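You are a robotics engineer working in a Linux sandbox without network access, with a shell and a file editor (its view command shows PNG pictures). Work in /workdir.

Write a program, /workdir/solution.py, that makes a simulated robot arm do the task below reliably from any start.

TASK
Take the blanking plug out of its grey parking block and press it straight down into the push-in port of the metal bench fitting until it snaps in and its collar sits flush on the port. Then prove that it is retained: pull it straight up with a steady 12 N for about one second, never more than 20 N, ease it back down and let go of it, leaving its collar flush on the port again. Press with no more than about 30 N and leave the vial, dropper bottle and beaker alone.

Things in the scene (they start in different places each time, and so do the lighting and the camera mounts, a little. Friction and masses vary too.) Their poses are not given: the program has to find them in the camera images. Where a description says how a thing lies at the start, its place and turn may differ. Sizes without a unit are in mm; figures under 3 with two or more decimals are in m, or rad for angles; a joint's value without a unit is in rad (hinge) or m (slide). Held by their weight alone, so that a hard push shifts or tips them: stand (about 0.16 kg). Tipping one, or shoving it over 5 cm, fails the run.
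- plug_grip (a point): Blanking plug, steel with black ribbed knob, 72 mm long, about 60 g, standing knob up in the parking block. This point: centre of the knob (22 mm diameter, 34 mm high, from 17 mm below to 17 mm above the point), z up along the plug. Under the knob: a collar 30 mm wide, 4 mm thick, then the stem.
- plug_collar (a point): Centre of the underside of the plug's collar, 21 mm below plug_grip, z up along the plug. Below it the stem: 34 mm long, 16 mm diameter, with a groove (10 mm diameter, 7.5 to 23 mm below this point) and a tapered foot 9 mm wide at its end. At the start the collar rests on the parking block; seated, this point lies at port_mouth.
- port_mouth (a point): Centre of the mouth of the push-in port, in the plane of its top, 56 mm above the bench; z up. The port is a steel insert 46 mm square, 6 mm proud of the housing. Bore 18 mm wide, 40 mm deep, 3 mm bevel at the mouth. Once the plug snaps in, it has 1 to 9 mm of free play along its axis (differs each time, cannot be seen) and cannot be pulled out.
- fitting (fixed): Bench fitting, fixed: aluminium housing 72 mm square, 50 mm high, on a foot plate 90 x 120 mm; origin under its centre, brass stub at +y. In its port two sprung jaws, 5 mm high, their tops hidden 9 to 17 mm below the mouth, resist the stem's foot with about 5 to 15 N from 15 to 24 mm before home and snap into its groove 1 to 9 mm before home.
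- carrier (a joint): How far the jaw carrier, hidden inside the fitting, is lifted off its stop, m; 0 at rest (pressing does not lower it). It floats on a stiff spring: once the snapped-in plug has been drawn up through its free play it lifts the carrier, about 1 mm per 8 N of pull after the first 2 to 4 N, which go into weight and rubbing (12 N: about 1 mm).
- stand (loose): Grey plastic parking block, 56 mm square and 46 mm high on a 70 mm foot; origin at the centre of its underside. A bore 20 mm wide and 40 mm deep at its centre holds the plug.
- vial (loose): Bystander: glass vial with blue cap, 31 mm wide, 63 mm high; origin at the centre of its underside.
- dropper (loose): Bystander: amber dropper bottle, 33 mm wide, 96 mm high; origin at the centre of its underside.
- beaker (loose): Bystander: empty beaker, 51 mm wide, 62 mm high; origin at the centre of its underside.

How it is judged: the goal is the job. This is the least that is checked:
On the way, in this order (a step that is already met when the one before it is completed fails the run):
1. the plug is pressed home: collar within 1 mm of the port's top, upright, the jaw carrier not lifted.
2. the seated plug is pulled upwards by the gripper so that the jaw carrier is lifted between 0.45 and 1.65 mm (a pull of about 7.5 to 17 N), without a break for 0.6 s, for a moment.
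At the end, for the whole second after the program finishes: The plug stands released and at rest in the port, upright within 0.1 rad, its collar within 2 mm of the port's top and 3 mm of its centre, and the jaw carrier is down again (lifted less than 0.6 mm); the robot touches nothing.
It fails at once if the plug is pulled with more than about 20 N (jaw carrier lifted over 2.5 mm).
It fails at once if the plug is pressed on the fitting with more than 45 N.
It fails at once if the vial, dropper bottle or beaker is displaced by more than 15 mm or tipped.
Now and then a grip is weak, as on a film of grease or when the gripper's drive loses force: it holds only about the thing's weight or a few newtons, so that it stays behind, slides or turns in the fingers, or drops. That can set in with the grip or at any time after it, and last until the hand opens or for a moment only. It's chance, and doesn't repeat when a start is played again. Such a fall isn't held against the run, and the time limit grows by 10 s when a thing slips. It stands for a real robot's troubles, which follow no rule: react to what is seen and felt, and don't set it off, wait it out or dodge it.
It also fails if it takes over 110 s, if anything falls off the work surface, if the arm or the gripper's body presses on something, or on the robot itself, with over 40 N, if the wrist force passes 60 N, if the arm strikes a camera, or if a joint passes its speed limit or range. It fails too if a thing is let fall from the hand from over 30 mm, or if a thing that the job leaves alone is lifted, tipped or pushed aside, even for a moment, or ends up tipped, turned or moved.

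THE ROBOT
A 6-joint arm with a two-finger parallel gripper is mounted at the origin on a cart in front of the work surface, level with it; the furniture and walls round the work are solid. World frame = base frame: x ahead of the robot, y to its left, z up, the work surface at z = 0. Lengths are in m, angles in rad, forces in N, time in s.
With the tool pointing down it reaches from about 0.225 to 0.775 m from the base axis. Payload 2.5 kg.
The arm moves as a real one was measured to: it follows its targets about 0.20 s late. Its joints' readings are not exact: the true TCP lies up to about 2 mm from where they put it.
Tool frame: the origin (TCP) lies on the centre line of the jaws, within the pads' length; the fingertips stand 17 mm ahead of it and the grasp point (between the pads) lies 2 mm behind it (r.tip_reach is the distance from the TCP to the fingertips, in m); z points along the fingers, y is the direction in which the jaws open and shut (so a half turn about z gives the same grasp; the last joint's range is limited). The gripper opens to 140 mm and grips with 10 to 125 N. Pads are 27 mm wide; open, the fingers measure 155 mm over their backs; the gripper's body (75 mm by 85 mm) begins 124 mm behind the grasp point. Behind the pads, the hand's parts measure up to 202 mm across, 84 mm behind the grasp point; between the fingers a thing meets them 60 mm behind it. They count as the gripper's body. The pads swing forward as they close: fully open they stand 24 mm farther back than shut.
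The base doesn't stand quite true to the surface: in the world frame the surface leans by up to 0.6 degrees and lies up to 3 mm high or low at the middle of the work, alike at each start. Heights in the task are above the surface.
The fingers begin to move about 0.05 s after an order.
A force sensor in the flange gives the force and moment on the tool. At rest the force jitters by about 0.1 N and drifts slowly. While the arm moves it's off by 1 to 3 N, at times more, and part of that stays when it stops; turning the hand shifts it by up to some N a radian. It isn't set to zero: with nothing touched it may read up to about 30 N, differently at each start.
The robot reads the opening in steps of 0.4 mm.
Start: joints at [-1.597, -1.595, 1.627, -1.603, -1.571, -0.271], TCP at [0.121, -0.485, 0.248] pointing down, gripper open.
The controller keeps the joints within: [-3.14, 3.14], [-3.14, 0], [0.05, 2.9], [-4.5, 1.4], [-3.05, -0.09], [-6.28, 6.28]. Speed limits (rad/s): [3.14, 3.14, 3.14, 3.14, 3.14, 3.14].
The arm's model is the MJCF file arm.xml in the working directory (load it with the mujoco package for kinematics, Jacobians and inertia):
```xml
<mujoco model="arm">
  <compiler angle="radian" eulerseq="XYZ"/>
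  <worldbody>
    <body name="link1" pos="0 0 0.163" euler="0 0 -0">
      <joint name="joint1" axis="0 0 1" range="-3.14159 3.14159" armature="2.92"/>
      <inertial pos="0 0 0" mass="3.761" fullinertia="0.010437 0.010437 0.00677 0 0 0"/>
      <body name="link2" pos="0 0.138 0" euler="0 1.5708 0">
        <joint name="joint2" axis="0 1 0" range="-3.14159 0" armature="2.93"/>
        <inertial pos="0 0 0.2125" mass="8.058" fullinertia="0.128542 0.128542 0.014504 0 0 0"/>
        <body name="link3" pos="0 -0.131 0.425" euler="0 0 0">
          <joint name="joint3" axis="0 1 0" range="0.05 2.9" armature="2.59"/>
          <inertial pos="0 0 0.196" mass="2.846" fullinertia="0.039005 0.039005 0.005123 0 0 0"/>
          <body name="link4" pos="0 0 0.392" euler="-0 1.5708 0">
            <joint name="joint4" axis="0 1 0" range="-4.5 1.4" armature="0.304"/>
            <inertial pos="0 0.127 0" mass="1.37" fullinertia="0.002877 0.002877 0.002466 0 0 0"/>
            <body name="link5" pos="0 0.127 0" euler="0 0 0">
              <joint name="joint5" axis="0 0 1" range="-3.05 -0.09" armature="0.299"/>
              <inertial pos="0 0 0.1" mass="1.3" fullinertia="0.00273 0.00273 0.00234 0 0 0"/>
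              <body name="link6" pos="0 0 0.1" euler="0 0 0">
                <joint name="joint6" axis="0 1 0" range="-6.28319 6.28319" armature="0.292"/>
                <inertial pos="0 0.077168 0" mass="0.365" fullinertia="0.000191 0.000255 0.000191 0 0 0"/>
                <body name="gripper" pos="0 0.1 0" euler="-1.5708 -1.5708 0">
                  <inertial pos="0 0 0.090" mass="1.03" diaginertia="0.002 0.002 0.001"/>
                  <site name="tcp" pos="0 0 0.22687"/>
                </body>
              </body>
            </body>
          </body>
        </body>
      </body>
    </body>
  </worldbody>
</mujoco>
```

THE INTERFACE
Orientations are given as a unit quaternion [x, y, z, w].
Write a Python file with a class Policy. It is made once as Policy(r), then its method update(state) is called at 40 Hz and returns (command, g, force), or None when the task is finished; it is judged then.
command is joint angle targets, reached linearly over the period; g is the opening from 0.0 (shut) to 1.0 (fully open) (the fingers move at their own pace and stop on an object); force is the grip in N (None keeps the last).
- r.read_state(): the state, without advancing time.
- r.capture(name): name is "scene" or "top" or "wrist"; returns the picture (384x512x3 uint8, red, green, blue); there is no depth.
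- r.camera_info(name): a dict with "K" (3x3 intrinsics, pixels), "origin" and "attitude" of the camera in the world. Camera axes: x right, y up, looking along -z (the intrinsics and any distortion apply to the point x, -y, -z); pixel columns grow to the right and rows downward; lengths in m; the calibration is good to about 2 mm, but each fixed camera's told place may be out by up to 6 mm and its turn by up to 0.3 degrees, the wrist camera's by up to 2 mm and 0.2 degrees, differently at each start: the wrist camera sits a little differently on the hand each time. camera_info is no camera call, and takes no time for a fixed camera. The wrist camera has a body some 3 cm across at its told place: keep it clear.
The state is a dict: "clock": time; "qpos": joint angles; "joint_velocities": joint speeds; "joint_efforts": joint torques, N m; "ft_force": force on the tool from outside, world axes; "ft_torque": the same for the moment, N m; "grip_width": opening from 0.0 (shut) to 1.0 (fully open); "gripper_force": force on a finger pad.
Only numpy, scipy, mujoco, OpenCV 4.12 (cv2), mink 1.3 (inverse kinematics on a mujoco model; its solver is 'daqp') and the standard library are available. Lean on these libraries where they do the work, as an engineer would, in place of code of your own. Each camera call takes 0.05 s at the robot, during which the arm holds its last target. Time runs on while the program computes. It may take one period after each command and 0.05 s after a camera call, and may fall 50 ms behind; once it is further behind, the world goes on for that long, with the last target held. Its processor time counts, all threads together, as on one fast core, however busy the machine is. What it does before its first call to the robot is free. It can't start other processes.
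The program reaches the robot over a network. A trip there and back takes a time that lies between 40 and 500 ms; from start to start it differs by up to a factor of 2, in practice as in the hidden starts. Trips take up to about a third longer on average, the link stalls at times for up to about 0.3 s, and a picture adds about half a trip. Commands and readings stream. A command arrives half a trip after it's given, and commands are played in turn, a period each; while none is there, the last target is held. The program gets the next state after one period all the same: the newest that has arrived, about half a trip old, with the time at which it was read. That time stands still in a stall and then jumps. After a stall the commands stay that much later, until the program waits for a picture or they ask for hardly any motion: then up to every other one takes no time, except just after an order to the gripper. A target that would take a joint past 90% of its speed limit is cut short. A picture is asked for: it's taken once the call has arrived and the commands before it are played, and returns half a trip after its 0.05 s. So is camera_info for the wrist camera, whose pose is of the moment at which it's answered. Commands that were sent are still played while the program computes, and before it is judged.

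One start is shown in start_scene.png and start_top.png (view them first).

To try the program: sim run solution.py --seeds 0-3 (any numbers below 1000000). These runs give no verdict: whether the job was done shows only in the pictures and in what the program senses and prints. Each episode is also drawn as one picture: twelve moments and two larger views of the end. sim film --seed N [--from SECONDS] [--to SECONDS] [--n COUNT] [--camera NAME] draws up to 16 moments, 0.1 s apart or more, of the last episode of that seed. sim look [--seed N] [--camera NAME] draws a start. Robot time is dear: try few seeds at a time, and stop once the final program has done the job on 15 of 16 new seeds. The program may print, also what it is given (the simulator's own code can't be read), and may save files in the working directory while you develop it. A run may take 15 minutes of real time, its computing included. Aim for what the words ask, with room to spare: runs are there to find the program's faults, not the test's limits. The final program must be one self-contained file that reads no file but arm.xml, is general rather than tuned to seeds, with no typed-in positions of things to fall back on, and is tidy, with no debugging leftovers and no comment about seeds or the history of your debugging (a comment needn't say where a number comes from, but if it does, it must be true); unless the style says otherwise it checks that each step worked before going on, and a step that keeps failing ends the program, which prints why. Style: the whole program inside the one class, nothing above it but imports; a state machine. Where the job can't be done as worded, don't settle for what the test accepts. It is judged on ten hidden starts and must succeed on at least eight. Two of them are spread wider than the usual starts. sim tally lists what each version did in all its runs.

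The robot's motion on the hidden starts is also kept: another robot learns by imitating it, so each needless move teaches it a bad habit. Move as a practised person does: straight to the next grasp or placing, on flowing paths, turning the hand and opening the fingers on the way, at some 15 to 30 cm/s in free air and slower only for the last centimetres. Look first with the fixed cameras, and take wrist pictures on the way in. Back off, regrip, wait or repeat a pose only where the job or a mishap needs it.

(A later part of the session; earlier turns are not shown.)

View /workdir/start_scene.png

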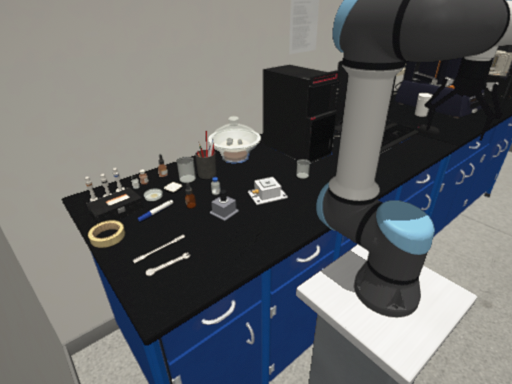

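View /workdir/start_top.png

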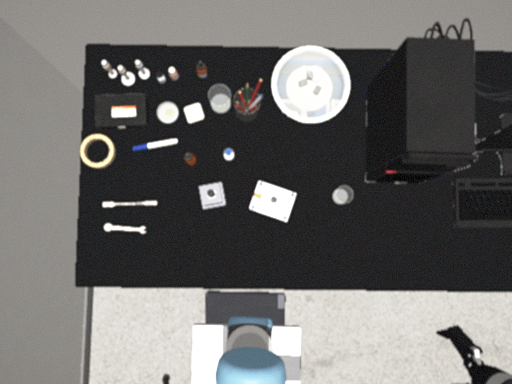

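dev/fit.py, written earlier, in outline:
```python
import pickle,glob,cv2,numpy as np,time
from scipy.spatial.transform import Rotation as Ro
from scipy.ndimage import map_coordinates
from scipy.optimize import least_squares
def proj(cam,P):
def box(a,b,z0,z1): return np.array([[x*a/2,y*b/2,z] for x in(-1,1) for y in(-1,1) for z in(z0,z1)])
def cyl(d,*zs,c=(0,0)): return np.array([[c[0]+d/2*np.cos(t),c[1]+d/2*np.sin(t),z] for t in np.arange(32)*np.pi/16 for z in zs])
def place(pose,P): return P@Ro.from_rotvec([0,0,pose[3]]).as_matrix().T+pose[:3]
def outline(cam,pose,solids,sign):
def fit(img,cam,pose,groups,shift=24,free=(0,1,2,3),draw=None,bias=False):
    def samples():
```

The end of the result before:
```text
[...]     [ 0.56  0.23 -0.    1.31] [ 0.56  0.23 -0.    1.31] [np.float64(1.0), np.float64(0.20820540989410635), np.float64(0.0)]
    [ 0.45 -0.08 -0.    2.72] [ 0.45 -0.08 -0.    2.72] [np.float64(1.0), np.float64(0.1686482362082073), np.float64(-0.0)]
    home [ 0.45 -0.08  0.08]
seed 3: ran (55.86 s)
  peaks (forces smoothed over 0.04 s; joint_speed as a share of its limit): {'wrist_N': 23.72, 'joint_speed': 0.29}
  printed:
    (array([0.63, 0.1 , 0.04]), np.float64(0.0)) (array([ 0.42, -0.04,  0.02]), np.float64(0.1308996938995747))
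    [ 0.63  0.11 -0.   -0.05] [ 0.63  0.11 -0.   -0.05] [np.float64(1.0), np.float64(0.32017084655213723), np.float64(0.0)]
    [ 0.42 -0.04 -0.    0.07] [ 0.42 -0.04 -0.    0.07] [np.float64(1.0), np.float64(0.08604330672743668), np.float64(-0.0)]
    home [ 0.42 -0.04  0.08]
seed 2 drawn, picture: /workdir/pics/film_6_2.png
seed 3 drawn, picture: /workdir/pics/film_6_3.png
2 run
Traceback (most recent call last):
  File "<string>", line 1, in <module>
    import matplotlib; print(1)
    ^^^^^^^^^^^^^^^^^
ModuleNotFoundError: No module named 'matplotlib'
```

```bash
cd /workdir; cat > dev/v2.py <<'E'
import pickle,glob,cv2,numpy as np,mujoco
np.set_printoptions(precision=2,suppress=True,linewidth=150)
m=mujoco.MjModel.from_xml_path('arm.xml'); d=mujoco.MjData(m)
def fk(q):
    d.qpos[:]=q; mujoco.mj_kinematics(m,d); return d.site_xpos[0].copy()
rows=[]
for f in sorted(glob.glob('data/b_*')):
    sh,log=pickle.load(open(f,'rb'))
    rows.append(np.hstack([s[1] for s in sh[3:]]))
    t0=sh[5][2]['clock']; f0=sh[5][2]['ft_force']; t00=sh[5][2]['ft_torque']; z=sh[5][4]-[0,0,.042]
    print(f); last=None
    for st,p in log[::4]:
        F=st['ft_force']-f0
        if abs(st['clock']-sh[3][2]['clock']+1.2)<1.2: print(' g %.2f %.1f %.1f'%(st['clock'],st['grip_width']*140,st['gripper_force']),st['ft_force'])
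        if st['clock']>t0 and (last is None or abs(F-last[1]).max()>1.3 or st['clock']-last[0]>1.5):
            last=(st['clock'],F); print('%.2f cmd %.2f'%(st['clock'],(p-z)[2]*1e3),(fk(st['qpos'])-z)*1e3,F,st['ft_torque']-t00,'%.1f %.1f'%(st['grip_width']*140,st['gripper_force']))
cv2.imwrite('m.png',np.vstack(rows)[...,::-1])
E
python dev/v2.py
```

View /workdir/m.png

```text
data/b_1799216989.pkl
 g 6.71 56.0 0.0 [1.97 0.5  1.05]
 g 6.80 56.0 0.0 [ 1.84 -0.15  1.06]
 g 6.88 56.0 0.0 [2.06 0.29 0.39]
 g 7.01 56.0 0.0 [ 2.87  0.11 -0.7 ]
 g 7.09 56.0 0.0 [ 3.08  0.28 -0.61]
 g 7.18 56.0 0.0 [ 2.18  0.77 -0.65]
 g 7.30 56.0 0.0 [ 1.83  0.33 -0.41]
 g 7.39 56.0 0.0 [1.68 0.22 0.2 ]
 g 7.48 48.2 0.0 [ 1.43 -0.02 -0.2 ]
 g 7.60 19.7 39.4 [-1.62 -0.77 15.66]
 g 7.69 18.9 59.3 [1.16 0.15 3.51]
 g 7.80 18.9 59.3 [ 1.41 -0.17  3.77]
 g 7.88 18.9 59.3 [1.39 0.09 4.33]
 g 8.00 18.9 59.3 [1.35 0.26 4.21]
 g 8.10 18.9 59.3 [1.48 0.12 3.78]
 g 8.21 18.9 59.3 [ 1.08 -0.15  3.86]
 g 8.31 18.9 59.3 [0.98 0.11 4.03]
 g 8.41 18.9 59.3 [ 1.6  -0.1   3.98]
 g 8.48 18.9 59.3 [1.38 0.17 3.99]
 g 8.59 18.9 59.3 [1.33 0.06 3.81]
14.67 cmd 42.00 [-0.03  0.03 41.97] [ 0.26  0.4  -0.26] [-0.   -0.01 -0.  ] 18.9 59.1
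16.20 cmd 35.12 [-0.02  0.01 37.71] [ 0.46 -0.4   0.17] [-0.02 -0.01  0.  ] 18.9 59.1
17.71 cmd 27.62 [-0.03  0.02 30.26] [0.58 0.28 0.21] [-0.   -0.01 -0.  ] 18.9 59.1
18.18 cmd 25.12 [ 0.14 -0.01 28.05] [ 2.19 -0.07  0.47] [ 0.03 -0.46  0.  ] 18.9 59.1
19.71 cmd 17.62 [ 0.28 -0.02 20.44] [ 2.48 -0.2   1.21] [ 0.05 -0.71 -0.  ] 18.9 59.2
20.00 cmd 16.12 [ 0.4  -0.06 19.1 ] [2.4  0.83 3.07] [ 0.05 -0.83  0.01] 18.9 59.2
20.48 cmd 13.62 [ 0.38 -0.11 16.73] [1.   0.01 3.86] [ 0.02 -0.42 -0.  ] 18.9 59.3
20.88 cmd 11.62 [ 0.46 -0.16 14.91] [1.19 0.13 5.97] [ 0.03 -0.22  0.  ] 18.9 59.7
21.01 cmd 11.12 [ 0.34 -0.12 14.14] [ 2.43 -0.3   0.08] [-0.12 -0.74 -0.  ] 18.9 59.1
21.11 cmd 10.62 [ 0.31 -0.06 13.52] [2.09 0.06 1.47] [ 0.02 -0.72  0.01] 18.9 59.2
22.71 cmd 4.71 [ 0.34 -0.02  5.56] [ 2.06 -0.43 -1.01] [-0.12 -0.81  0.  ] 18.9 59.1
22.77 cmd 4.65 [0.31 0.01 5.28] [ 3.55 -0.08 -0.92] [-0.01 -1.13  0.  ] 18.9 59.1
22.90 cmd 4.59 [ 0.35 -0.01  5.15] [2.98 0.19 0.85] [ 0.06 -0.95  0.01] 18.9 59.2
24.48 cmd 3.63 [ 0.36 -0.02  4.13] [3.25 0.33 0.95] [ 0.07 -0.96  0.  ] 18.9 59.2
26.01 cmd 2.73 [ 0.37 -0.01  3.22] [3.09 0.33 0.35] [ 0.07 -0.95  0.  ] 18.9 59.2
27.58 cmd 1.77 [0.36 0.   2.27] [3.19 0.09 0.24] [ 0.07 -0.97 -0.  ] 18.9 59.2
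29.09 cmd 0.87 [ 0.37 -0.    1.38] [ 3.3  -0.3   0.61] [ 0.07 -0.98  0.  ] 18.9 59.2
30.60 cmd -0.03 [ 0.38 -0.01  0.48] [ 2.95 -0.07  1.86] [ 0.09 -0.92  0.  ] 18.9 59.2
30.77 cmd -0.15 [ 0.42 -0.05  0.45] [ 2.69 -0.12  3.32] [ 0.14 -0.76  0.  ] 18.9 59.3
30.89 cmd -0.21 [ 0.45 -0.06  0.43] [2.51 0.39 4.66] [ 0.19 -0.61  0.01] 18.9 59.5
31.10 cmd -0.33 [ 0.51 -0.08  0.4 ] [1.6  0.29 6.15] [ 0.24 -0.5   0.01] 18.9 59.7
31.40 cmd -0.51 [ 0.63 -0.12  0.37] [1.44 0.79 9.  ] [ 0.31 -0.4   0.01] 18.9 60.0
31.58 cmd -0.63 [ 0.71 -0.13  0.35] [ 1.36  0.85 10.4 ] [ 0.35 -0.35  0.  ] 18.9 60.2
31.81 cmd -0.75 [ 0.77 -0.17  0.31] [ 0.4   0.75 12.35] [ 0.41 -0.16 -0.  ] 18.9 60.4
32.00 cmd -0.87 [ 0.84 -0.22  0.31] [ 0.15  0.96 14.54] [0.5  0.09 0.01] 18.9 60.6
32.19 cmd -0.99 [ 0.88 -0.24  0.27] [-0.64  1.42 16.68] [0.53 0.26 0.01] 18.9 60.7
32.41 cmd -1.11 [ 0.93 -0.28  0.25] [-1.7   1.73 18.86] [0.63 0.58 0.01] 18.9 61.0
32.60 cmd -1.17 [ 0.97 -0.29  0.22] [-2.19  1.4  20.75] [0.67 0.76 0.01] 18.9 61.2
32.81 cmd -1.17 [ 1.05 -0.36  0.2 ] [-2.9   1.25 22.79] [ 0.65  0.86 -0.  ] 18.9 61.4
33.50 cmd -1.17 [ 1.11 -0.38  0.18] [-2.78  1.18 24.09] [ 0.66  0.95 -0.01] 18.9 61.5
34.60 cmd -0.69 [ 1.09 -0.36  0.19] [-1.41  1.21 21.48] [0.54 0.61 0.  ] 18.9 61.3
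34.71 cmd -0.61 [ 1.08 -0.36  0.23] [-0.58  1.07 19.38] [ 0.44  0.32 -0.01] 18.9 61.2
34.78 cmd -0.53 [ 1.08 -0.37  0.24] [-0.25  0.86 17.82] [0.38 0.14 0.  ] 18.9 61.1
34.91 cmd -0.45 [ 1.06 -0.34  0.24] [ 0.5   0.56 16.19] [ 0.29 -0.13  0.  ] 18.9 60.9
35.01 cmd -0.37 [ 1.04 -0.34  0.27] [ 1.34  0.28 14.24] [ 0.21 -0.37 -0.01] 18.9 60.7
35.20 cmd -0.21 [ 1.01 -0.34  0.31] [ 2.96 -0.14 11.18] [ 0.06 -0.81 -0.02] 18.9 60.3
35.29 cmd -0.13 [ 0.92 -0.33  0.33] [ 1.62 -0.09 11.33] [ 0.05 -0.54 -0.01] 18.9 60.3
35.40 cmd -0.05 [ 0.85 -0.3   0.33] [ 1.97 -0.4   9.78] [-0.01 -0.6  -0.01] 18.9 60.2
35.59 cmd 0.11 [ 0.79 -0.26  0.38] [ 2.81 -0.61  7.52] [-0.08 -0.79  0.  ] 18.9 59.9
35.81 cmd 0.27 [ 0.7  -0.23  0.41] [ 3.55 -0.53  5.06] [-0.15 -0.99 -0.01] 18.9 59.7
35.97 cmd 0.44 [ 0.58 -0.2   0.44] [ 2.81 -0.89  3.34] [-0.16 -0.96  0.  ] 18.9 59.6
36.27 cmd 0.68 [ 0.41 -0.1   0.51] [ 3.2  -0.33  1.12] [-0.12 -0.94  0.  ] 18.9 59.3
36.49 cmd 0.84 [ 0.35 -0.02  0.57] [ 3.14 -0.23 -0.24] [-0.03 -1.08  0.  ] 18.9 59.2
38.00 cmd 2.04 [0.34 0.02 1.76] [ 3.23  0.23 -0.64] [ 0.08 -1.09  0.  ] 18.9 59.2
39.59 cmd 3.32 [0.34 0.02 3.02] [ 3.63  0.22 -0.19] [ 0.08 -1.06  0.01] 18.9 59.2
41.10 cmd 4.52 [0.33 0.02 4.24] [ 3.11 -0.2  -0.3 ] [ 0.08 -1.05 -0.  ] 18.9 59.2
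42.49 cmd 5.64 [0.28 0.04 5.3 ] [ 3.39 -0.15 -2.1 ] [ 0.04 -1.15  0.  ] 18.9 59.2
42.81 cmd 5.88 [0.27 0.04 5.51] [ 3.8  -0.06 -3.46] [ 0.02 -1.29  0.01] 18.9 59.1
43.19 cmd 6.20 [0.24 0.07 5.73] [ 4.12 -0.46 -5.  ] [-0.03 -1.47  0.  ] 18.9 59.0
43.60 cmd 6.52 [0.21 0.1  5.99] [ 4.45 -0.45 -6.47] [-0.08 -1.65  0.01] 18.9 58.8
43.88 cmd 6.76 [0.15 0.13 6.12] [ 4.64 -0.1  -8.11] [-0.11 -1.77  0.  ] 18.9 58.6
44.20 cmd 6.96 [0.14 0.14 6.36] [ 4.85 -0.45 -9.51] [-0.15 -1.92  0.01] 18.9 58.6
44.58 cmd 6.96 [0.09 0.16 6.56] [  5.34  -0.45 -10.82] [-0.19 -2.08  0.  ] 18.9 58.6
46.10 cmd 6.96 [0.07 0.17 6.6 ] [  5.75  -0.6  -11.18] [-0.21 -2.12  0.  ] 18.9 58.6
46.70 cmd 6.13 [0.11 0.14 6.54] [ 5.19 -0.28 -9.11] [-0.17 -1.97  0.  ] 18.9 58.6
47.01 cmd 5.68 [0.16 0.12 6.23] [ 4.7  -0.23 -7.6 ] [-0.11 -1.75  0.01] 18.9 58.7
47.31 cmd 5.23 [0.22 0.08 5.88] [ 3.94 -0.45 -5.2 ] [-0.05 -1.52 -0.  ] 18.9 58.9
47.51 cmd 4.93 [0.25 0.07 5.65] [ 3.86  0.02 -3.59] [-0.01 -1.36 -0.  ] 18.9 59.1
47.71 cmd 4.63 [0.27 0.06 5.4 ] [ 3.22 -0.02 -2.15] [ 0.03 -1.2  -0.  ] 18.9 59.2
47.89 cmd 4.33 [0.33 0.01 5.23] [ 3.28  0.32 -0.16] [ 0.08 -1.    0.  ] 18.9 59.5
49.41 cmd 2.08 [ 0.36 -0.01  3.04] [3.37 0.36 0.79] [ 0.06 -0.96 -0.  ] 18.9 59.6
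51.01 cmd -0.32 [ 0.39 -0.01  0.65] [ 3.36 -0.05  1.05] [ 0.07 -0.98 -0.  ] 18.9 59.6
51.19 cmd -0.58 [ 0.43 -0.04  0.44] [2.02 0.22 4.25] [ 0.16 -0.68  0.01] 18.9 59.8
51.30 cmd -0.58 [ 0.53 -0.11  0.43] [1.86 0.72 6.55] [ 0.24 -0.49  0.01] 18.9 60.0
51.40 cmd -0.58 [ 0.6  -0.11  0.37] [1.23 0.62 8.47] [ 0.32 -0.39  0.01] 18.9 60.3
51.51 cmd -0.58 [ 0.71 -0.14  0.35] [ 1.02  0.91 10.4 ] [ 0.37 -0.31  0.  ] 18.9 60.5
51.60 cmd -0.58 [ 0.78 -0.17  0.3 ] [ 0.85  0.84 12.27] [ 0.44 -0.14  0.  ] 18.9 60.7
51.69 cmd -0.58 [ 0.81 -0.19  0.3 ] [-0.08  1.16 13.59] [ 0.5   0.04 -0.  ] 18.9 60.9
52.30 cmd -0.58 [ 0.82 -0.2   0.28] [2.65 0.4  5.19] [ 0.13 -0.67  0.  ] 20.0 39.9
52.39 cmd -0.58 [ 0.04 -0.01 -0.47] [0.09 0.15 0.22] [-0.01  0.01 -0.  ] 41.2 0.0
data/b_1799217060.pkl
 g 7.70 56.0 0.0 [ 0.36 -0.79 -8.3 ]
 g 7.81 56.0 0.0 [-1.07 -1.84 -8.58]
 g 7.90 56.0 0.0 [-1.56 -2.14 -9.85]
 g 7.96 56.0 0.0 [-0.6  -1.28 -9.15]
 g 8.07 56.0 0.0 [-0.61 -0.67 -7.98]
 g 8.20 56.0 0.0 [ 0.1  -1.14 -8.5 ]
 g 8.30 56.0 0.0 [-0.33 -0.87 -8.5 ]
 g 8.40 44.1 0.0 [-0.02 -1.1  -8.78]
 g 8.48 23.4 0.0 [ 0.09 -1.33 -8.74]
 g 8.56 19.3 59.3 [-0.22 -1.43 -5.26]
 g 8.68 19.3 59.5 [ 0.17 -1.29 -6.63]
 g 8.81 21.5 11.3 [ 0.45 -2.02 -7.88]
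 g 8.85 21.5 9.6 [ 0.11 -1.36 -8.15]
 g 9.00 21.5 9.3 [ 0.28 -1.5  -8.1 ]
 g 9.10 21.5 9.3 [ 0.21 -1.48 -8.1 ]
 g 9.16 21.5 9.3 [ 0.38 -1.67 -8.23]
 g 9.30 21.5 9.3 [ 0.04 -1.6  -8.16]
 g 9.41 21.5 9.3 [-0.12 -1.52 -8.02]
16.19 cmd 42.00 [-0.03  0.02 41.96] [-0.02  0.16  0.02] [-0.   -0.01  0.  ] 21.5 9.2
17.73 cmd 35.00 [-0.04  0.02 38.7 ] [ 0.17 -0.57 -0.53] [ 0.01 -0.    0.01] 21.5 9.2
19.29 cmd 27.50 [-0.02  0.02 30.92] [ 0.23 -0.24 -0.24] [-0. -0.  0.] 21.5 9.2
20.68 cmd 20.50 [ 0.17  0.18 24.19] [ 1.92  1.24 -0.43] [ 0.6  -0.53  0.02] 21.5 9.4
22.30 cmd 12.50 [ 0.21  0.27 16.09] [2.48 1.6  0.37] [ 0.73 -0.64  0.02] 21.5 9.4
22.98 cmd 9.00 [ 0.32  0.23 12.78] [1.86 1.87 2.78] [ 0.82 -0.61  0.03] 21.5 10.6
23.19 cmd 8.00 [ 0.39  0.2  11.85] [1.65 1.48 4.11] [ 0.86 -0.56  0.02] 21.5 9.3
23.78 cmd 5.00 [0.5  0.15 9.02] [1.32 1.7  6.34] [ 0.91 -0.59  0.02] 21.5 9.3
23.87 cmd 4.94 [0.62 0.12 8.73] [1.47 1.78 9.5 ] [ 0.97 -0.49  0.03] 21.5 10.0
23.98 cmd 4.88 [0.18 0.23 7.72] [1.08 1.21 0.14] [ 0.65 -0.48  0.02] 21.5 5.3
24.89 cmd 4.34 [0.26 0.25 4.8 ] [2.42 0.7  1.22] [ 0.75 -0.61  0.03] 21.5 9.1
26.48 cmd 3.38 [0.26 0.26 3.85] [2.38 0.84 1.07] [ 0.77 -0.63  0.03] 21.5 9.2
28.07 cmd 2.42 [0.27 0.25 2.89] [2.11 1.11 1.08] [ 0.78 -0.65  0.03] 21.5 9.2
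29.59 cmd 1.52 [0.27 0.27 1.98] [2.27 0.94 1.77] [ 0.79 -0.67  0.03] 21.5 9.2
31.18 cmd 0.56 [0.28 0.25 1.13] [1.73 1.14 1.32] [ 0.8  -0.68  0.03] 21.5 9.2
32.69 cmd -0.34 [0.27 0.27 0.11] [2.17 1.48 0.6 ] [ 0.81 -0.68  0.01] 21.5 9.2
34.29 cmd -1.30 [ 0.24  0.29 -0.9 ] [2.16 1.53 0.29] [ 0.83 -0.71  0.03] 21.5 9.1
35.88 cmd -2.26 [ 0.25  0.3  -1.84] [ 2.7   1.29 -0.08] [ 0.84 -0.72  0.02] 21.5 9.1
37.39 cmd -3.16 [ 0.3   0.24 -2.68] [2.27 1.87 1.14] [ 0.81 -0.71  0.02] 21.5 9.2
38.08 cmd -3.58 [ 0.35  0.23 -2.97] [1.88 1.49 2.98] [ 0.85 -0.58  0.03] 21.5 10.3
38.28 cmd -3.70 [ 0.4   0.19 -3.03] [1.19 1.45 4.77] [ 0.92 -0.44  0.03] 21.5 11.5
38.58 cmd -3.88 [ 0.51  0.12 -3.09] [1.36 1.6  6.5 ] [ 0.88 -0.41  0.03] 21.5 9.4
38.78 cmd -4.00 [ 0.56  0.08 -3.15] [1.32 1.68 7.94] [ 0.86 -0.39  0.03] 21.5 9.4
39.09 cmd -4.18 [ 0.68 -0.   -3.18] [1.28 1.57 9.47] [ 0.83 -0.35  0.02] 21.9 9.4
39.39 cmd -4.36 [ 0.76 -0.06 -3.24] [ 0.47  1.74 11.37] [ 0.79 -0.31  0.02] 21.9 9.5
39.69 cmd -4.54 [ 0.9  -0.15 -3.27] [ 0.56  1.4  13.32] [ 0.75 -0.26  0.03] 21.9 9.7
39.99 cmd -4.72 [ 0.98 -0.23 -3.33] [ 0.39  1.28 14.89] [ 0.73 -0.2   0.03] 21.9 10.7
40.18 cmd -4.84 [ 1.05 -0.27 -3.36] [-0.19  0.31 16.2 ] [ 0.71 -0.15  0.03] 21.9 11.2
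40.38 cmd -4.96 [ 1.11 -0.32 -3.4 ] [ 0.02  0.97 17.7 ] [ 0.68 -0.09  0.02] 21.9 12.0
40.69 cmd -5.14 [ 1.24 -0.41 -3.42] [-0.27  0.77 19.75] [ 0.65 -0.03  0.02] 21.9 13.0
40.99 cmd -5.14 [ 1.34 -0.5  -3.46] [-0.29  0.86 21.88] [0.6  0.04 0.03] 21.9 13.9
41.19 cmd -5.14 [ 1.41 -0.55 -3.47] [-0.85  0.45 23.42] [0.58 0.11 0.02] 21.9 14.6
42.77 cmd -4.66 [ 1.44 -0.58 -3.49] [-0.78  0.55 22.54] [0.52 0.01 0.02] 21.9 14.4
42.88 cmd -4.58 [ 1.42 -0.57 -3.47] [ 0.03  0.11 21.18] [ 0.43 -0.21  0.02] 21.9 13.6
42.99 cmd -4.50 [ 1.42 -0.56 -3.45] [ 0.69 -0.03 19.76] [ 0.34 -0.4   0.01] 21.9 12.7
43.15 cmd -4.34 [ 1.37 -0.55 -3.42] [ 1.59 -0.09 17.89] [ 0.27 -0.62  0.01] 21.9 11.5
43.33 cmd -4.18 [ 1.29 -0.48 -3.38] [ 1.43 -0.07 15.95] [ 0.32 -0.64  0.01] 21.9 10.7
43.58 cmd -4.02 [ 1.16 -0.38 -3.35] [ 1.62  0.12 14.18] [ 0.38 -0.65  0.01] 21.9 9.6
43.80 cmd -3.78 [ 1.05 -0.29 -3.31] [ 1.8   0.52 12.42] [ 0.42 -0.66  0.01] 21.9 8.7
43.98 cmd -3.70 [ 0.95 -0.23 -3.28] [ 1.85  0.57 11.07] [ 0.47 -0.67  0.02] 21.9 7.8
44.28 cmd -3.46 [ 0.87 -0.14 -3.21] [2.22 0.7  9.21] [ 0.51 -0.74  0.02] 21.9 9.1
44.46 cmd -3.30 [ 0.77 -0.1  -3.14] [1.98 0.56 7.28] [ 0.55 -0.76  0.02] 21.9 9.0
44.60 cmd -3.22 [ 0.67 -0.02 -3.12] [2.42 0.98 5.8 ] [ 0.59 -0.78  0.02] 21.5 9.1
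44.87 cmd -2.98 [ 0.58  0.05 -3.04] [2.42 1.27 4.17] [ 0.61 -0.81  0.01] 21.5 9.1
45.08 cmd -2.82 [ 0.47  0.12 -2.99] [2.31 0.69 2.51] [ 0.64 -0.83  0.01] 21.5 9.2
45.27 cmd -2.66 [ 0.37  0.18 -2.97] [2.18 1.15 0.72] [ 0.68 -0.84  0.02] 21.5 9.2
45.69 cmd -2.34 [ 0.22  0.32 -2.8 ] [ 2.19  1.58 -0.74] [ 0.82 -0.76  0.02] 21.5 9.0
47.27 cmd -1.06 [ 0.2   0.32 -1.54] [ 2.39  1.55 -1.08] [ 0.84 -0.7   0.02] 21.5 9.0
48.88 cmd 0.22 [ 0.18  0.31 -0.27] [ 2.21  1.61 -0.91] [ 0.82 -0.67  0.02] 21.5 9.0
50.40 cmd 1.42 [0.17 0.31 0.96] [ 2.23  1.85 -1.57] [ 0.79 -0.66  0.02] 21.5 9.0
51.27 cmd 2.14 [0.17 0.3  1.64] [-1.72  2.45 22.5 ] [1.09 0.55 0.01] 18.9 59.8
51.39 cmd 2.22 [0.27 0.25 1.87] [2.19 2.06 0.02] [ 0.78 -0.64  0.02] 18.9 60.2
51.68 cmd 2.46 [0.18 0.31 1.97] [ 2.41  1.88 -1.55] [ 0.79 -0.71  0.01] 18.9 60.1
53.27 cmd 3.74 [0.18 0.31 3.24] [ 2.14  1.84 -1.92] [ 0.78 -0.7   0.02] 18.9 60.1
54.79 cmd 4.94 [0.14 0.34 4.4 ] [ 2.43  1.45 -2.75] [ 0.73 -0.83  0.02] 18.9 60.0
55.19 cmd 5.26 [0.09 0.37 4.63] [ 3.01  1.22 -4.48] [ 0.69 -0.97  0.02] 18.9 59.8
55.49 cmd 5.50 [0.06 0.39 4.8 ] [ 2.77  1.3  -5.78] [ 0.66 -1.09  0.02] 18.9 59.7
56.00 cmd 5.90 [0.01 0.41 5.11] [ 3.36  1.49 -7.69] [ 0.6  -1.28  0.02] 18.9 59.6
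56.39 cmd 6.18 [-0.02  0.44  5.33] [ 4.16  1.07 -9.04] [ 0.56 -1.42  0.02] 18.9 59.4
56.69 cmd 6.18 [-0.08  0.47  5.5 ] [  4.53   0.97 -10.93] [ 0.53 -1.54  0.02] 18.9 59.3
58.24 cmd 6.18 [-0.09  0.49  5.65] [  4.6    1.08 -11.29] [ 0.51 -1.63  0.02] 18.9 59.1
59.08 cmd 5.06 [-0.05  0.46  5.48] [ 3.95  1.06 -9.35] [ 0.59 -1.4   0.02] 18.9 59.2
59.29 cmd 4.76 [-0.02  0.46  5.26] [ 3.47  0.95 -7.53] [ 0.63 -1.27  0.01] 18.9 59.3
59.48 cmd 4.46 [0.03 0.41 5.05] [ 3.38  1.31 -6.06] [ 0.68 -1.11  0.03] 18.9 59.4
59.79 cmd 4.01 [0.07 0.37 4.72] [ 2.74  1.43 -4.04] [ 0.75 -0.9   0.02] 18.9 59.6
59.99 cmd 3.71 [0.12 0.35 4.49] [ 2.4   1.43 -2.62] [ 0.79 -0.74  0.02] 18.9 59.8
60.09 cmd 3.56 [0.13 0.34 4.37] [ 1.9   1.97 -1.27] [ 0.8  -0.69  0.01] 18.9 59.9
60.89 cmd 2.36 [0.21 0.29 3.27] [1.86 1.78 0.07] [ 0.8  -0.62  0.02] 18.9 60.0
61.89 cmd 0.86 [0.23 0.28 1.85] [1.61 2.07 1.86] [ 0.86 -0.5   0.02] 18.9 60.1
61.99 cmd 0.74 [0.3  0.22 1.8 ] [0.48 1.69 4.48] [ 0.95 -0.22  0.02] 18.9 60.4
62.08 cmd 0.74 [0.37 0.18 1.78] [-0.07  1.73  6.32] [ 1.   -0.06  0.02] 18.9 60.6
62.19 cmd 0.74 [0.46 0.14 1.74] [0.04 2.27 9.17] [1.05 0.06 0.02] 18.9 60.9
62.27 cmd 0.74 [0.53 0.1  1.73] [-0.34  2.59 10.83] [1.08 0.12 0.02] 18.9 61.1
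62.38 cmd 0.74 [0.64 0.05 1.69] [-0.34  2.5  12.6 ] [1.15 0.23 0.01] 18.9 61.3
62.46 cmd 0.74 [0.68 0.03 1.67] [-0.97  2.77 14.19] [1.21 0.38 0.01] 18.9 61.4
62.59 cmd 0.74 [0.71 0.   1.66] [-1.38  2.79 15.65] [1.3  0.56 0.02] 18.9 61.5
63.19 cmd 0.74 [0.59 0.08 1.46] [ 0.32  0.19 -0.16] [ 0.05 -0.03  0.01] 23.0 0.0
64.38 cmd 60.74 [ 0.3  -0.15 34.76] [ 0.13 -1.38 -0.36] [ 0.01 -0.02  0.02] 56.0 0.0
```

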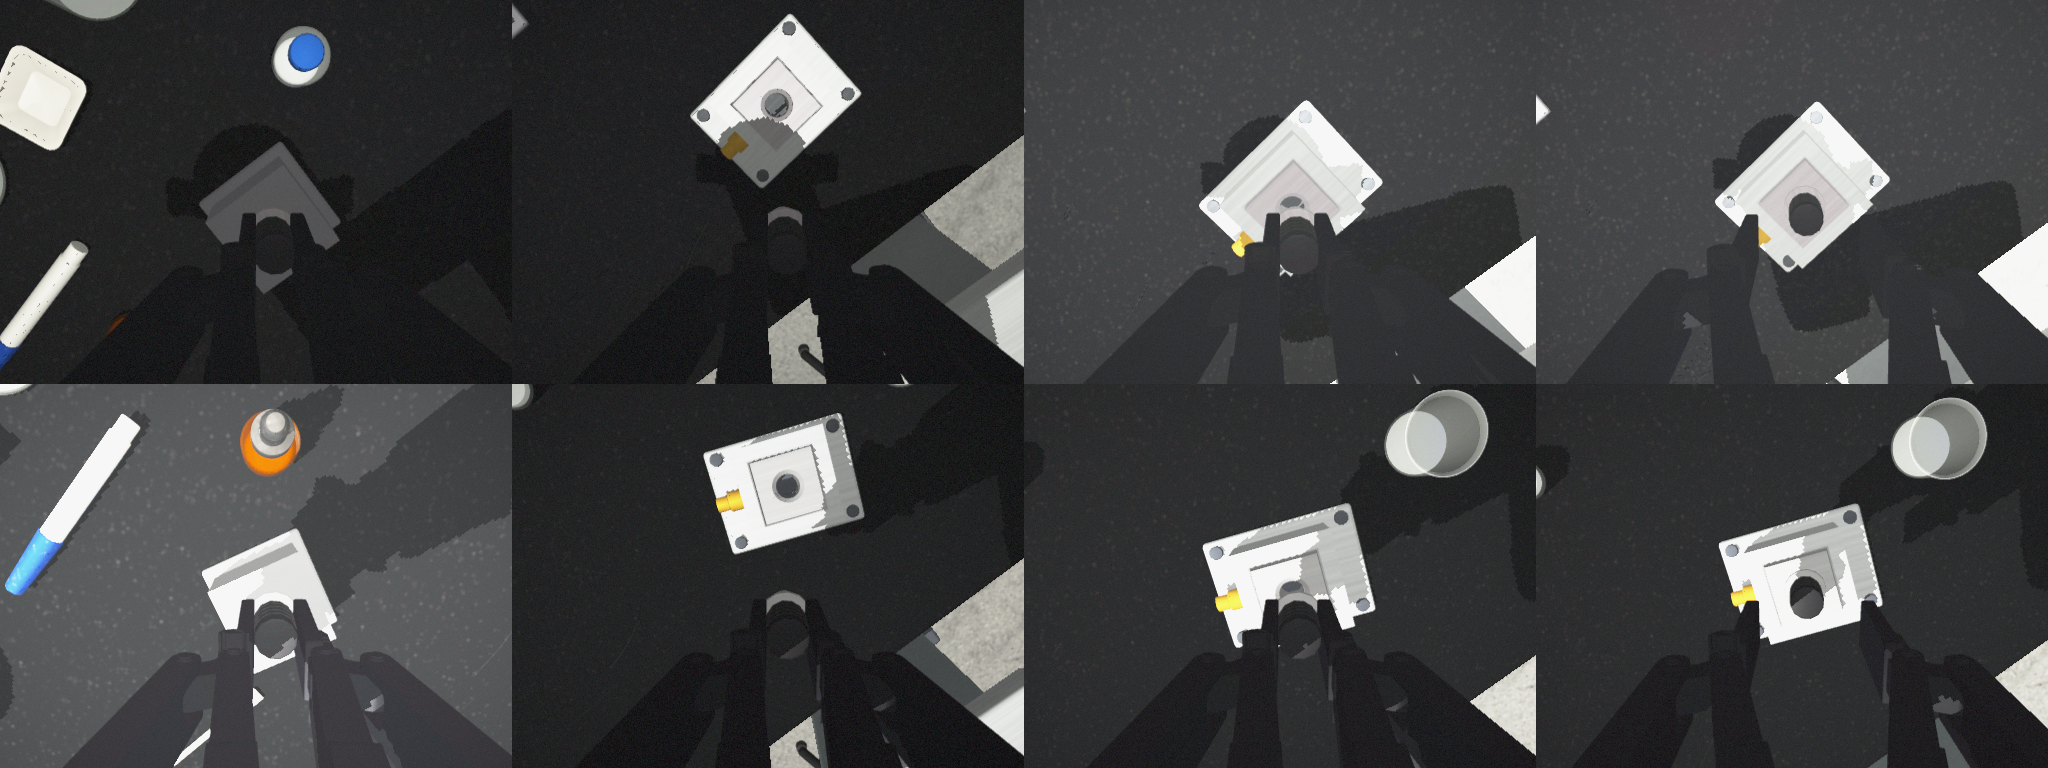

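```bash
cd /workdir; cat > dev/v3.py <<'E'
import sys; sys.path.insert(0,'dev')
from fit import *
import mujoco
m=mujoco.MjModel.from_xml_path('arm.xml'); d=mujoco.MjData(m)
def fk(q):
    d.qpos[:]=q; mujoco.mj_kinematics(m,d); return d.site_xpos[0].copy()
rows=[]
for f in sorted(glob.glob('data/b_*')):
    sh,log=pickle.load(open(f,'rb')); row=[]
    for n,im,st,ci,p,R in sh[3:6]:
        cam=(ci['K'],ci['origin'],Ro.from_quat(ci['attitude']).as_matrix()*[1,-1,-1])
        D=cv2.resize((255*(im[185:285,225:325]/255.)**.6).astype('u1'),None,fx=6,fy=6,interpolation=cv2.INTER_CUBIC)
        for dia,z in((.03,-.025),(.02,-.021)):
            for q in proj(cam,p+cyl(dia,z)): cv2.circle(D,tuple(np.rint((q-[225,185]+.5)*6-.5).astype(int)),1,(0,255,0),-1)
        row.append(D)
    rows.append(np.hstack(row))
    # response at the end of a move
    t=np.array([l[0]['clock'] for l in log]); P=np.array([fk(l[0]['qpos']) for l in log]); C=np.array([l[1] for l in log])
    i=np.argmax(np.linalg.norm(C-sh[3][4],axis=1)<1e-9)
    print(np.array([np.linalg.norm(C[k]-C[i])*1e3 for k in range(i-16,i+30,2)])); print(np.array([np.linalg.norm(P[k]-C[i])*1e3 for k in range(i-16,i+30,2)])); print([round(s[2]['clock'],2) for s in sh])
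cv2.imwrite('z.png',np.vstack(rows)[...,::-1])
E
python dev/v3.py
```

View /workdir/z.png

```text
[63.32 52.36 40.07 27.78 16.82  8.3   2.84  0.41  0.    0.    0.    0.    0.    0.    0.    0.    0.    0.    0.    0.    0.    0.    0.  ]
[80.15 80.15 80.13 80.13 80.15 80.05 79.35 78.44 75.84 72.4  66.21 60.81 48.24 36.26 26.51 18.16 13.64  9.36  5.78  3.02  1.98  1.98  0.73]
[0.33, 0.83, 5.83, 9.07, 12.62, 14.32, 54.15]
[65.62 54.26 41.52 28.78 17.43  8.6   2.95  0.42  0.    0.    0.    0.    0.    0.    0.    0.    0.    0.    0.    0.    0.    0.    0.  ]
[83.04 83.02 83.07 83.07 83.05 83.04 82.98 82.67 81.36 78.45 73.41 66.12 56.87 44.7  35.83 25.89 21.47 16.34  7.07  4.69  3.4   1.61  0.98]
[0.42, 1.0, 6.58, 10.01, 13.82, 15.8, 65.01]
```

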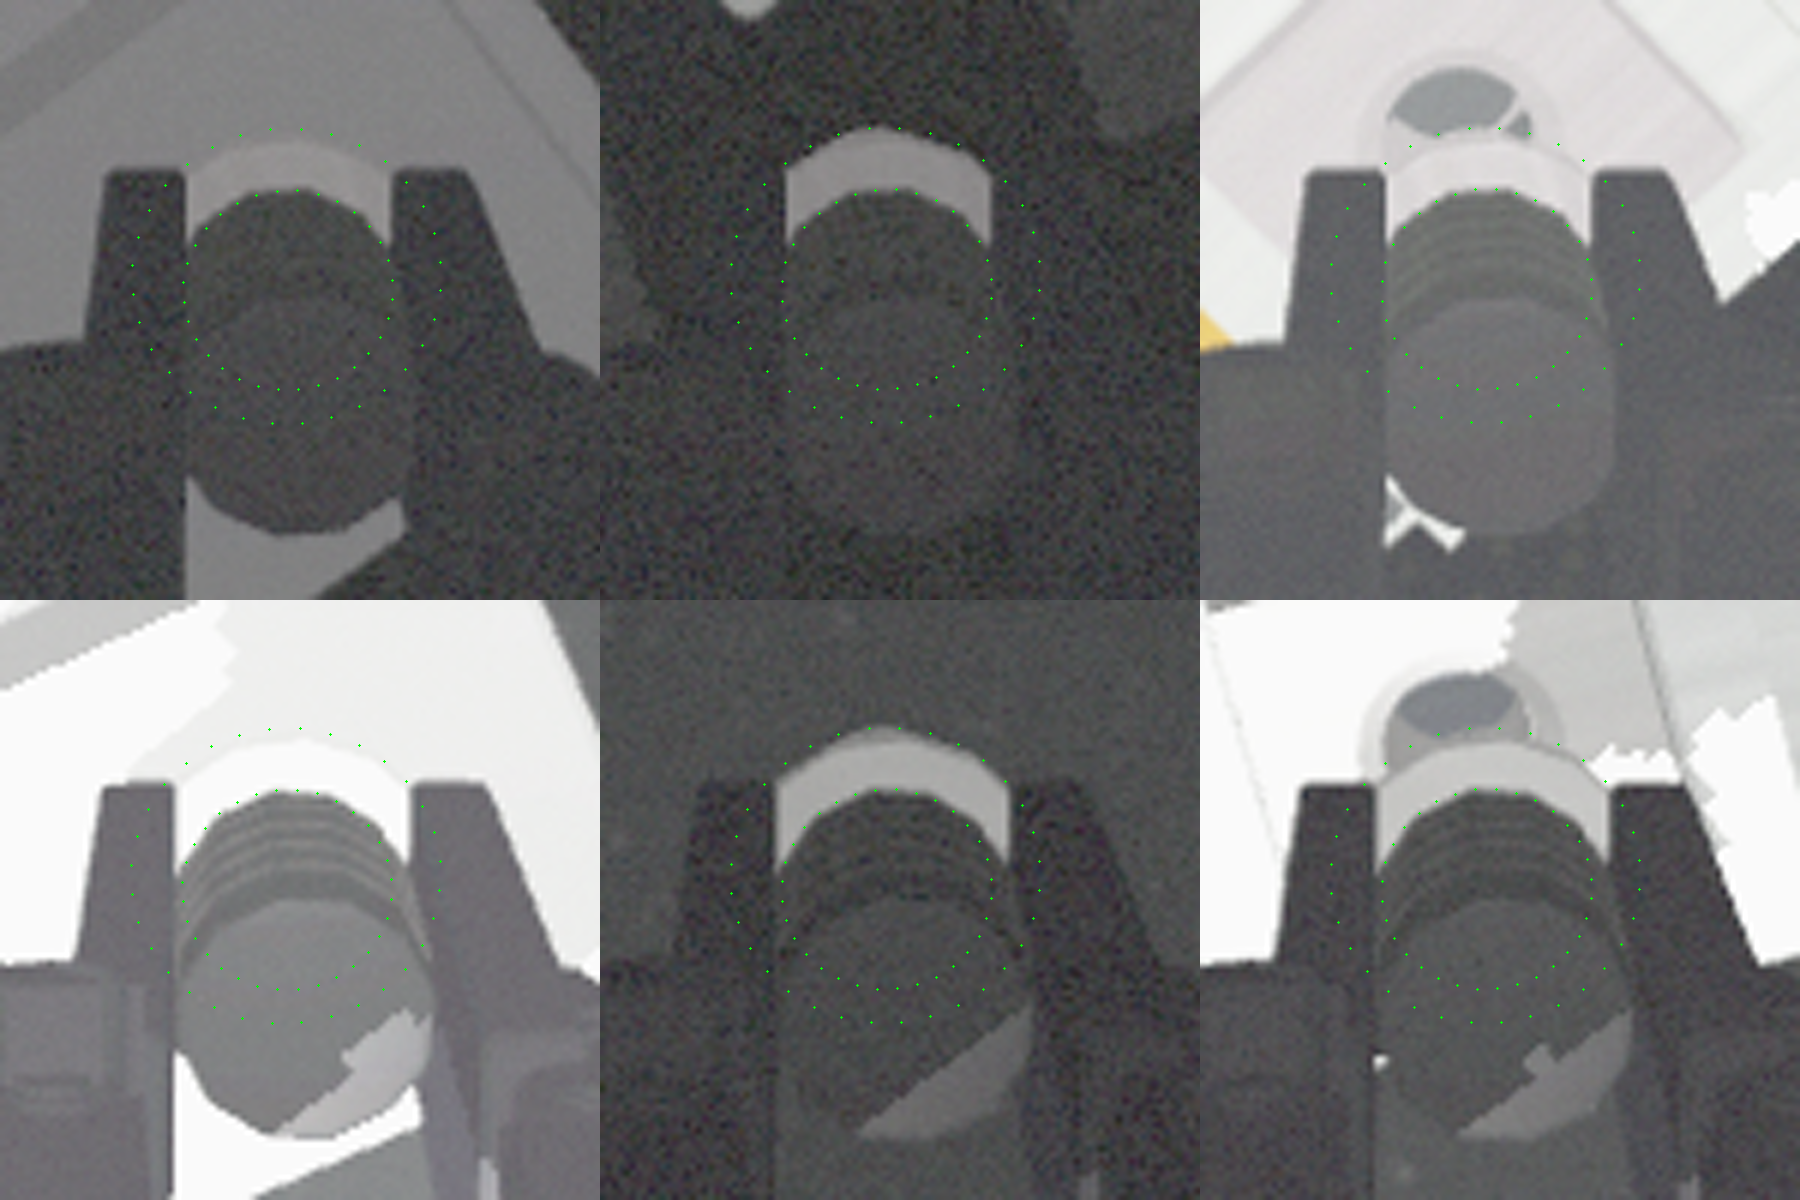

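```bash
cd /workdir; cat > dev/v4.py <<'E'
import sys; sys.path.insert(0,'dev')
from fit import *
rows=[]
for f in sorted(glob.glob('data/b_*')):
    sh,log=pickle.load(open(f,'rb')); row=[]; home=sh[5][4]-[0,0,.042+.081]; a,b=sh[0][4:6]
    for n,im,st,ci,p,R in sh[2:]:
        cam=(ci['K'],ci['origin'],Ro.from_quat(ci['attitude']).as_matrix()*[1,-1,-1]); D=cv2.resize(im,None,fx=3,fy=3,interpolation=cv2.INTER_CUBIC)
        if n in('s1','g'):
            o=sh[3][4]-[0,0,.071]
            ps,*q=fit(im,cam,[*o,a[1]],[([box(.07,.07,0,.004),box(.056,.056,0,.046)],1)],draw=D); print(n,R.T@(ps[:3]-o)*1e3,q[:2])
            if n=='s1':
              for z0,z1,dd in((.05,.084,.022),(.054,.084,.022),(.053,.082,.022),(.05,.084,.021)):
                pk,*q=fit(im,cam,ps,[([cyl(dd,z0,z1)],-1)],0,(0,1)); print('  knob',z0,z1,dd,R.T@(pk[:3]-o)*1e3,q[:2])
        else:
            ps,*q=fit(im,cam,[*home,b[1]],[([box(.09,.12,0,.004),box(.072,.072,0,.05)],1)],draw=D); print(n,R.T@(ps[:3]-home)*1e3,q[:2])
            G=cyl(.018,.053) if n!='e' else cyl(.022,.064,.094)
            pk,*q=fit(im,cam,ps,[([G],-1)],0,(0,1),draw=D); print('  in',R.T@(pk[:3]-home)*1e3,q[:2])
            for q in proj(cam,home+cyl(.018,.053)): cv2.circle(D,tuple(np.rint((q+.5)*3-.5).astype(int)),1,(0,0,255),-1)
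        if n in('f1','f2','e'): row.append(D[(0 if n=='f1' else 270):,480:1130][:620])
    rows.append(np.hstack(row))
cv2.imwrite('z.png',np.vstack(rows)[...,::-1])
E
python dev/v4.py
```

View /workdir/z.png

```text
s1 [-0.87 -0.7   0.  ] [np.float64(0.990909090909091), np.float64(0.15752598102866047)]
  knob 0.05 0.084 0.022 [0.09 0.02 0.  ] [np.float64(0.7435897435897436), np.float64(0.3313856939762633)]
  knob 0.054 0.084 0.022 [-0. -0.  0.] [np.float64(1.0), np.float64(0.3201701648656315)]
  knob 0.053 0.082 0.022 [-0.5  -0.02  0.  ] [np.float64(0.9736842105263158), np.float64(0.20831142619646742)]
  knob 0.05 0.084 0.021 [-0.52 -0.08  0.  ] [np.float64(0.775), np.float64(0.31798203445723094)]
g [-0.61 -0.22  0.29] [np.float64(0.7862068965517242), np.float64(0.1525068979662228)]
f1 [-0.38 -0.63  0.  ] [np.float64(0.975609756097561), np.float64(0.0902775001147916)]
  in [0. 0. 0.] [np.float64(1.0), np.float64(0.08604151308454547)]
f2 [ 1.38 -2.12 -2.42] [np.float64(0.7401129943502824), np.float64(0.13096161185352878)]
  in [ 1.93 -1.65 -2.42] [np.float64(0.4375), np.float64(0.2471129305464938)]
e [ 0.43 -2.08 -2.93] [np.float64(0.9047619047619048), np.float64(0.12086827062847091)]
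  in [ 1.85 -0.88 -2.93] [np.float64(0.8), np.float64(0.359081287391684)]
s1 [-1.05 -0.16  0.  ] [np.float64(0.990909090909091), np.float64(0.10306600534805556)]
  knob 0.05 0.084 0.022 [ 0.02 -0.02  0.  ] [np.float64(0.725), np.float64(0.32064980836704093)]
  knob 0.054 0.084 0.022 [-0.  0.  0.] [np.float64(1.0), np.float64(0.20827314621619042)]
  knob 0.053 0.082 0.022 [-0.53  0.04  0.  ] [np.float64(0.9736842105263158), np.float64(0.17366149788142687)]
  knob 0.05 0.084 0.021 [-0.49  0.07  0.  ] [np.float64(0.775), np.float64(0.25603805413039277)]
g [-0.02 -0.19 -2.38] [np.float64(0.726027397260274), np.float64(0.09377349288073109)]
f1 [-0.19 -0.55 -0.01] [np.float64(0.9634146341463414), np.float64(0.06450619382037173)]
  in [ 0.   -0.   -0.01] [np.float64(1.0), np.float64(0.16903878858598834)]
f2 [ 0.66 -2.01 -0.26] [np.float64(0.7415730337078652), np.float64(0.09774234194890544)]
  in [ 1.06 -1.44 -0.26] [np.float64(0.5), np.float64(0.1480629327909618)]
e [-0.39 -2.02 -0.78] [np.float64(0.8411764705882353), np.float64(0.10892100210082938)]
  in [ 1.21 -0.33 -0.78] [np.float64(0.868421052631579), np.float64(0.3999809248697851)]
```

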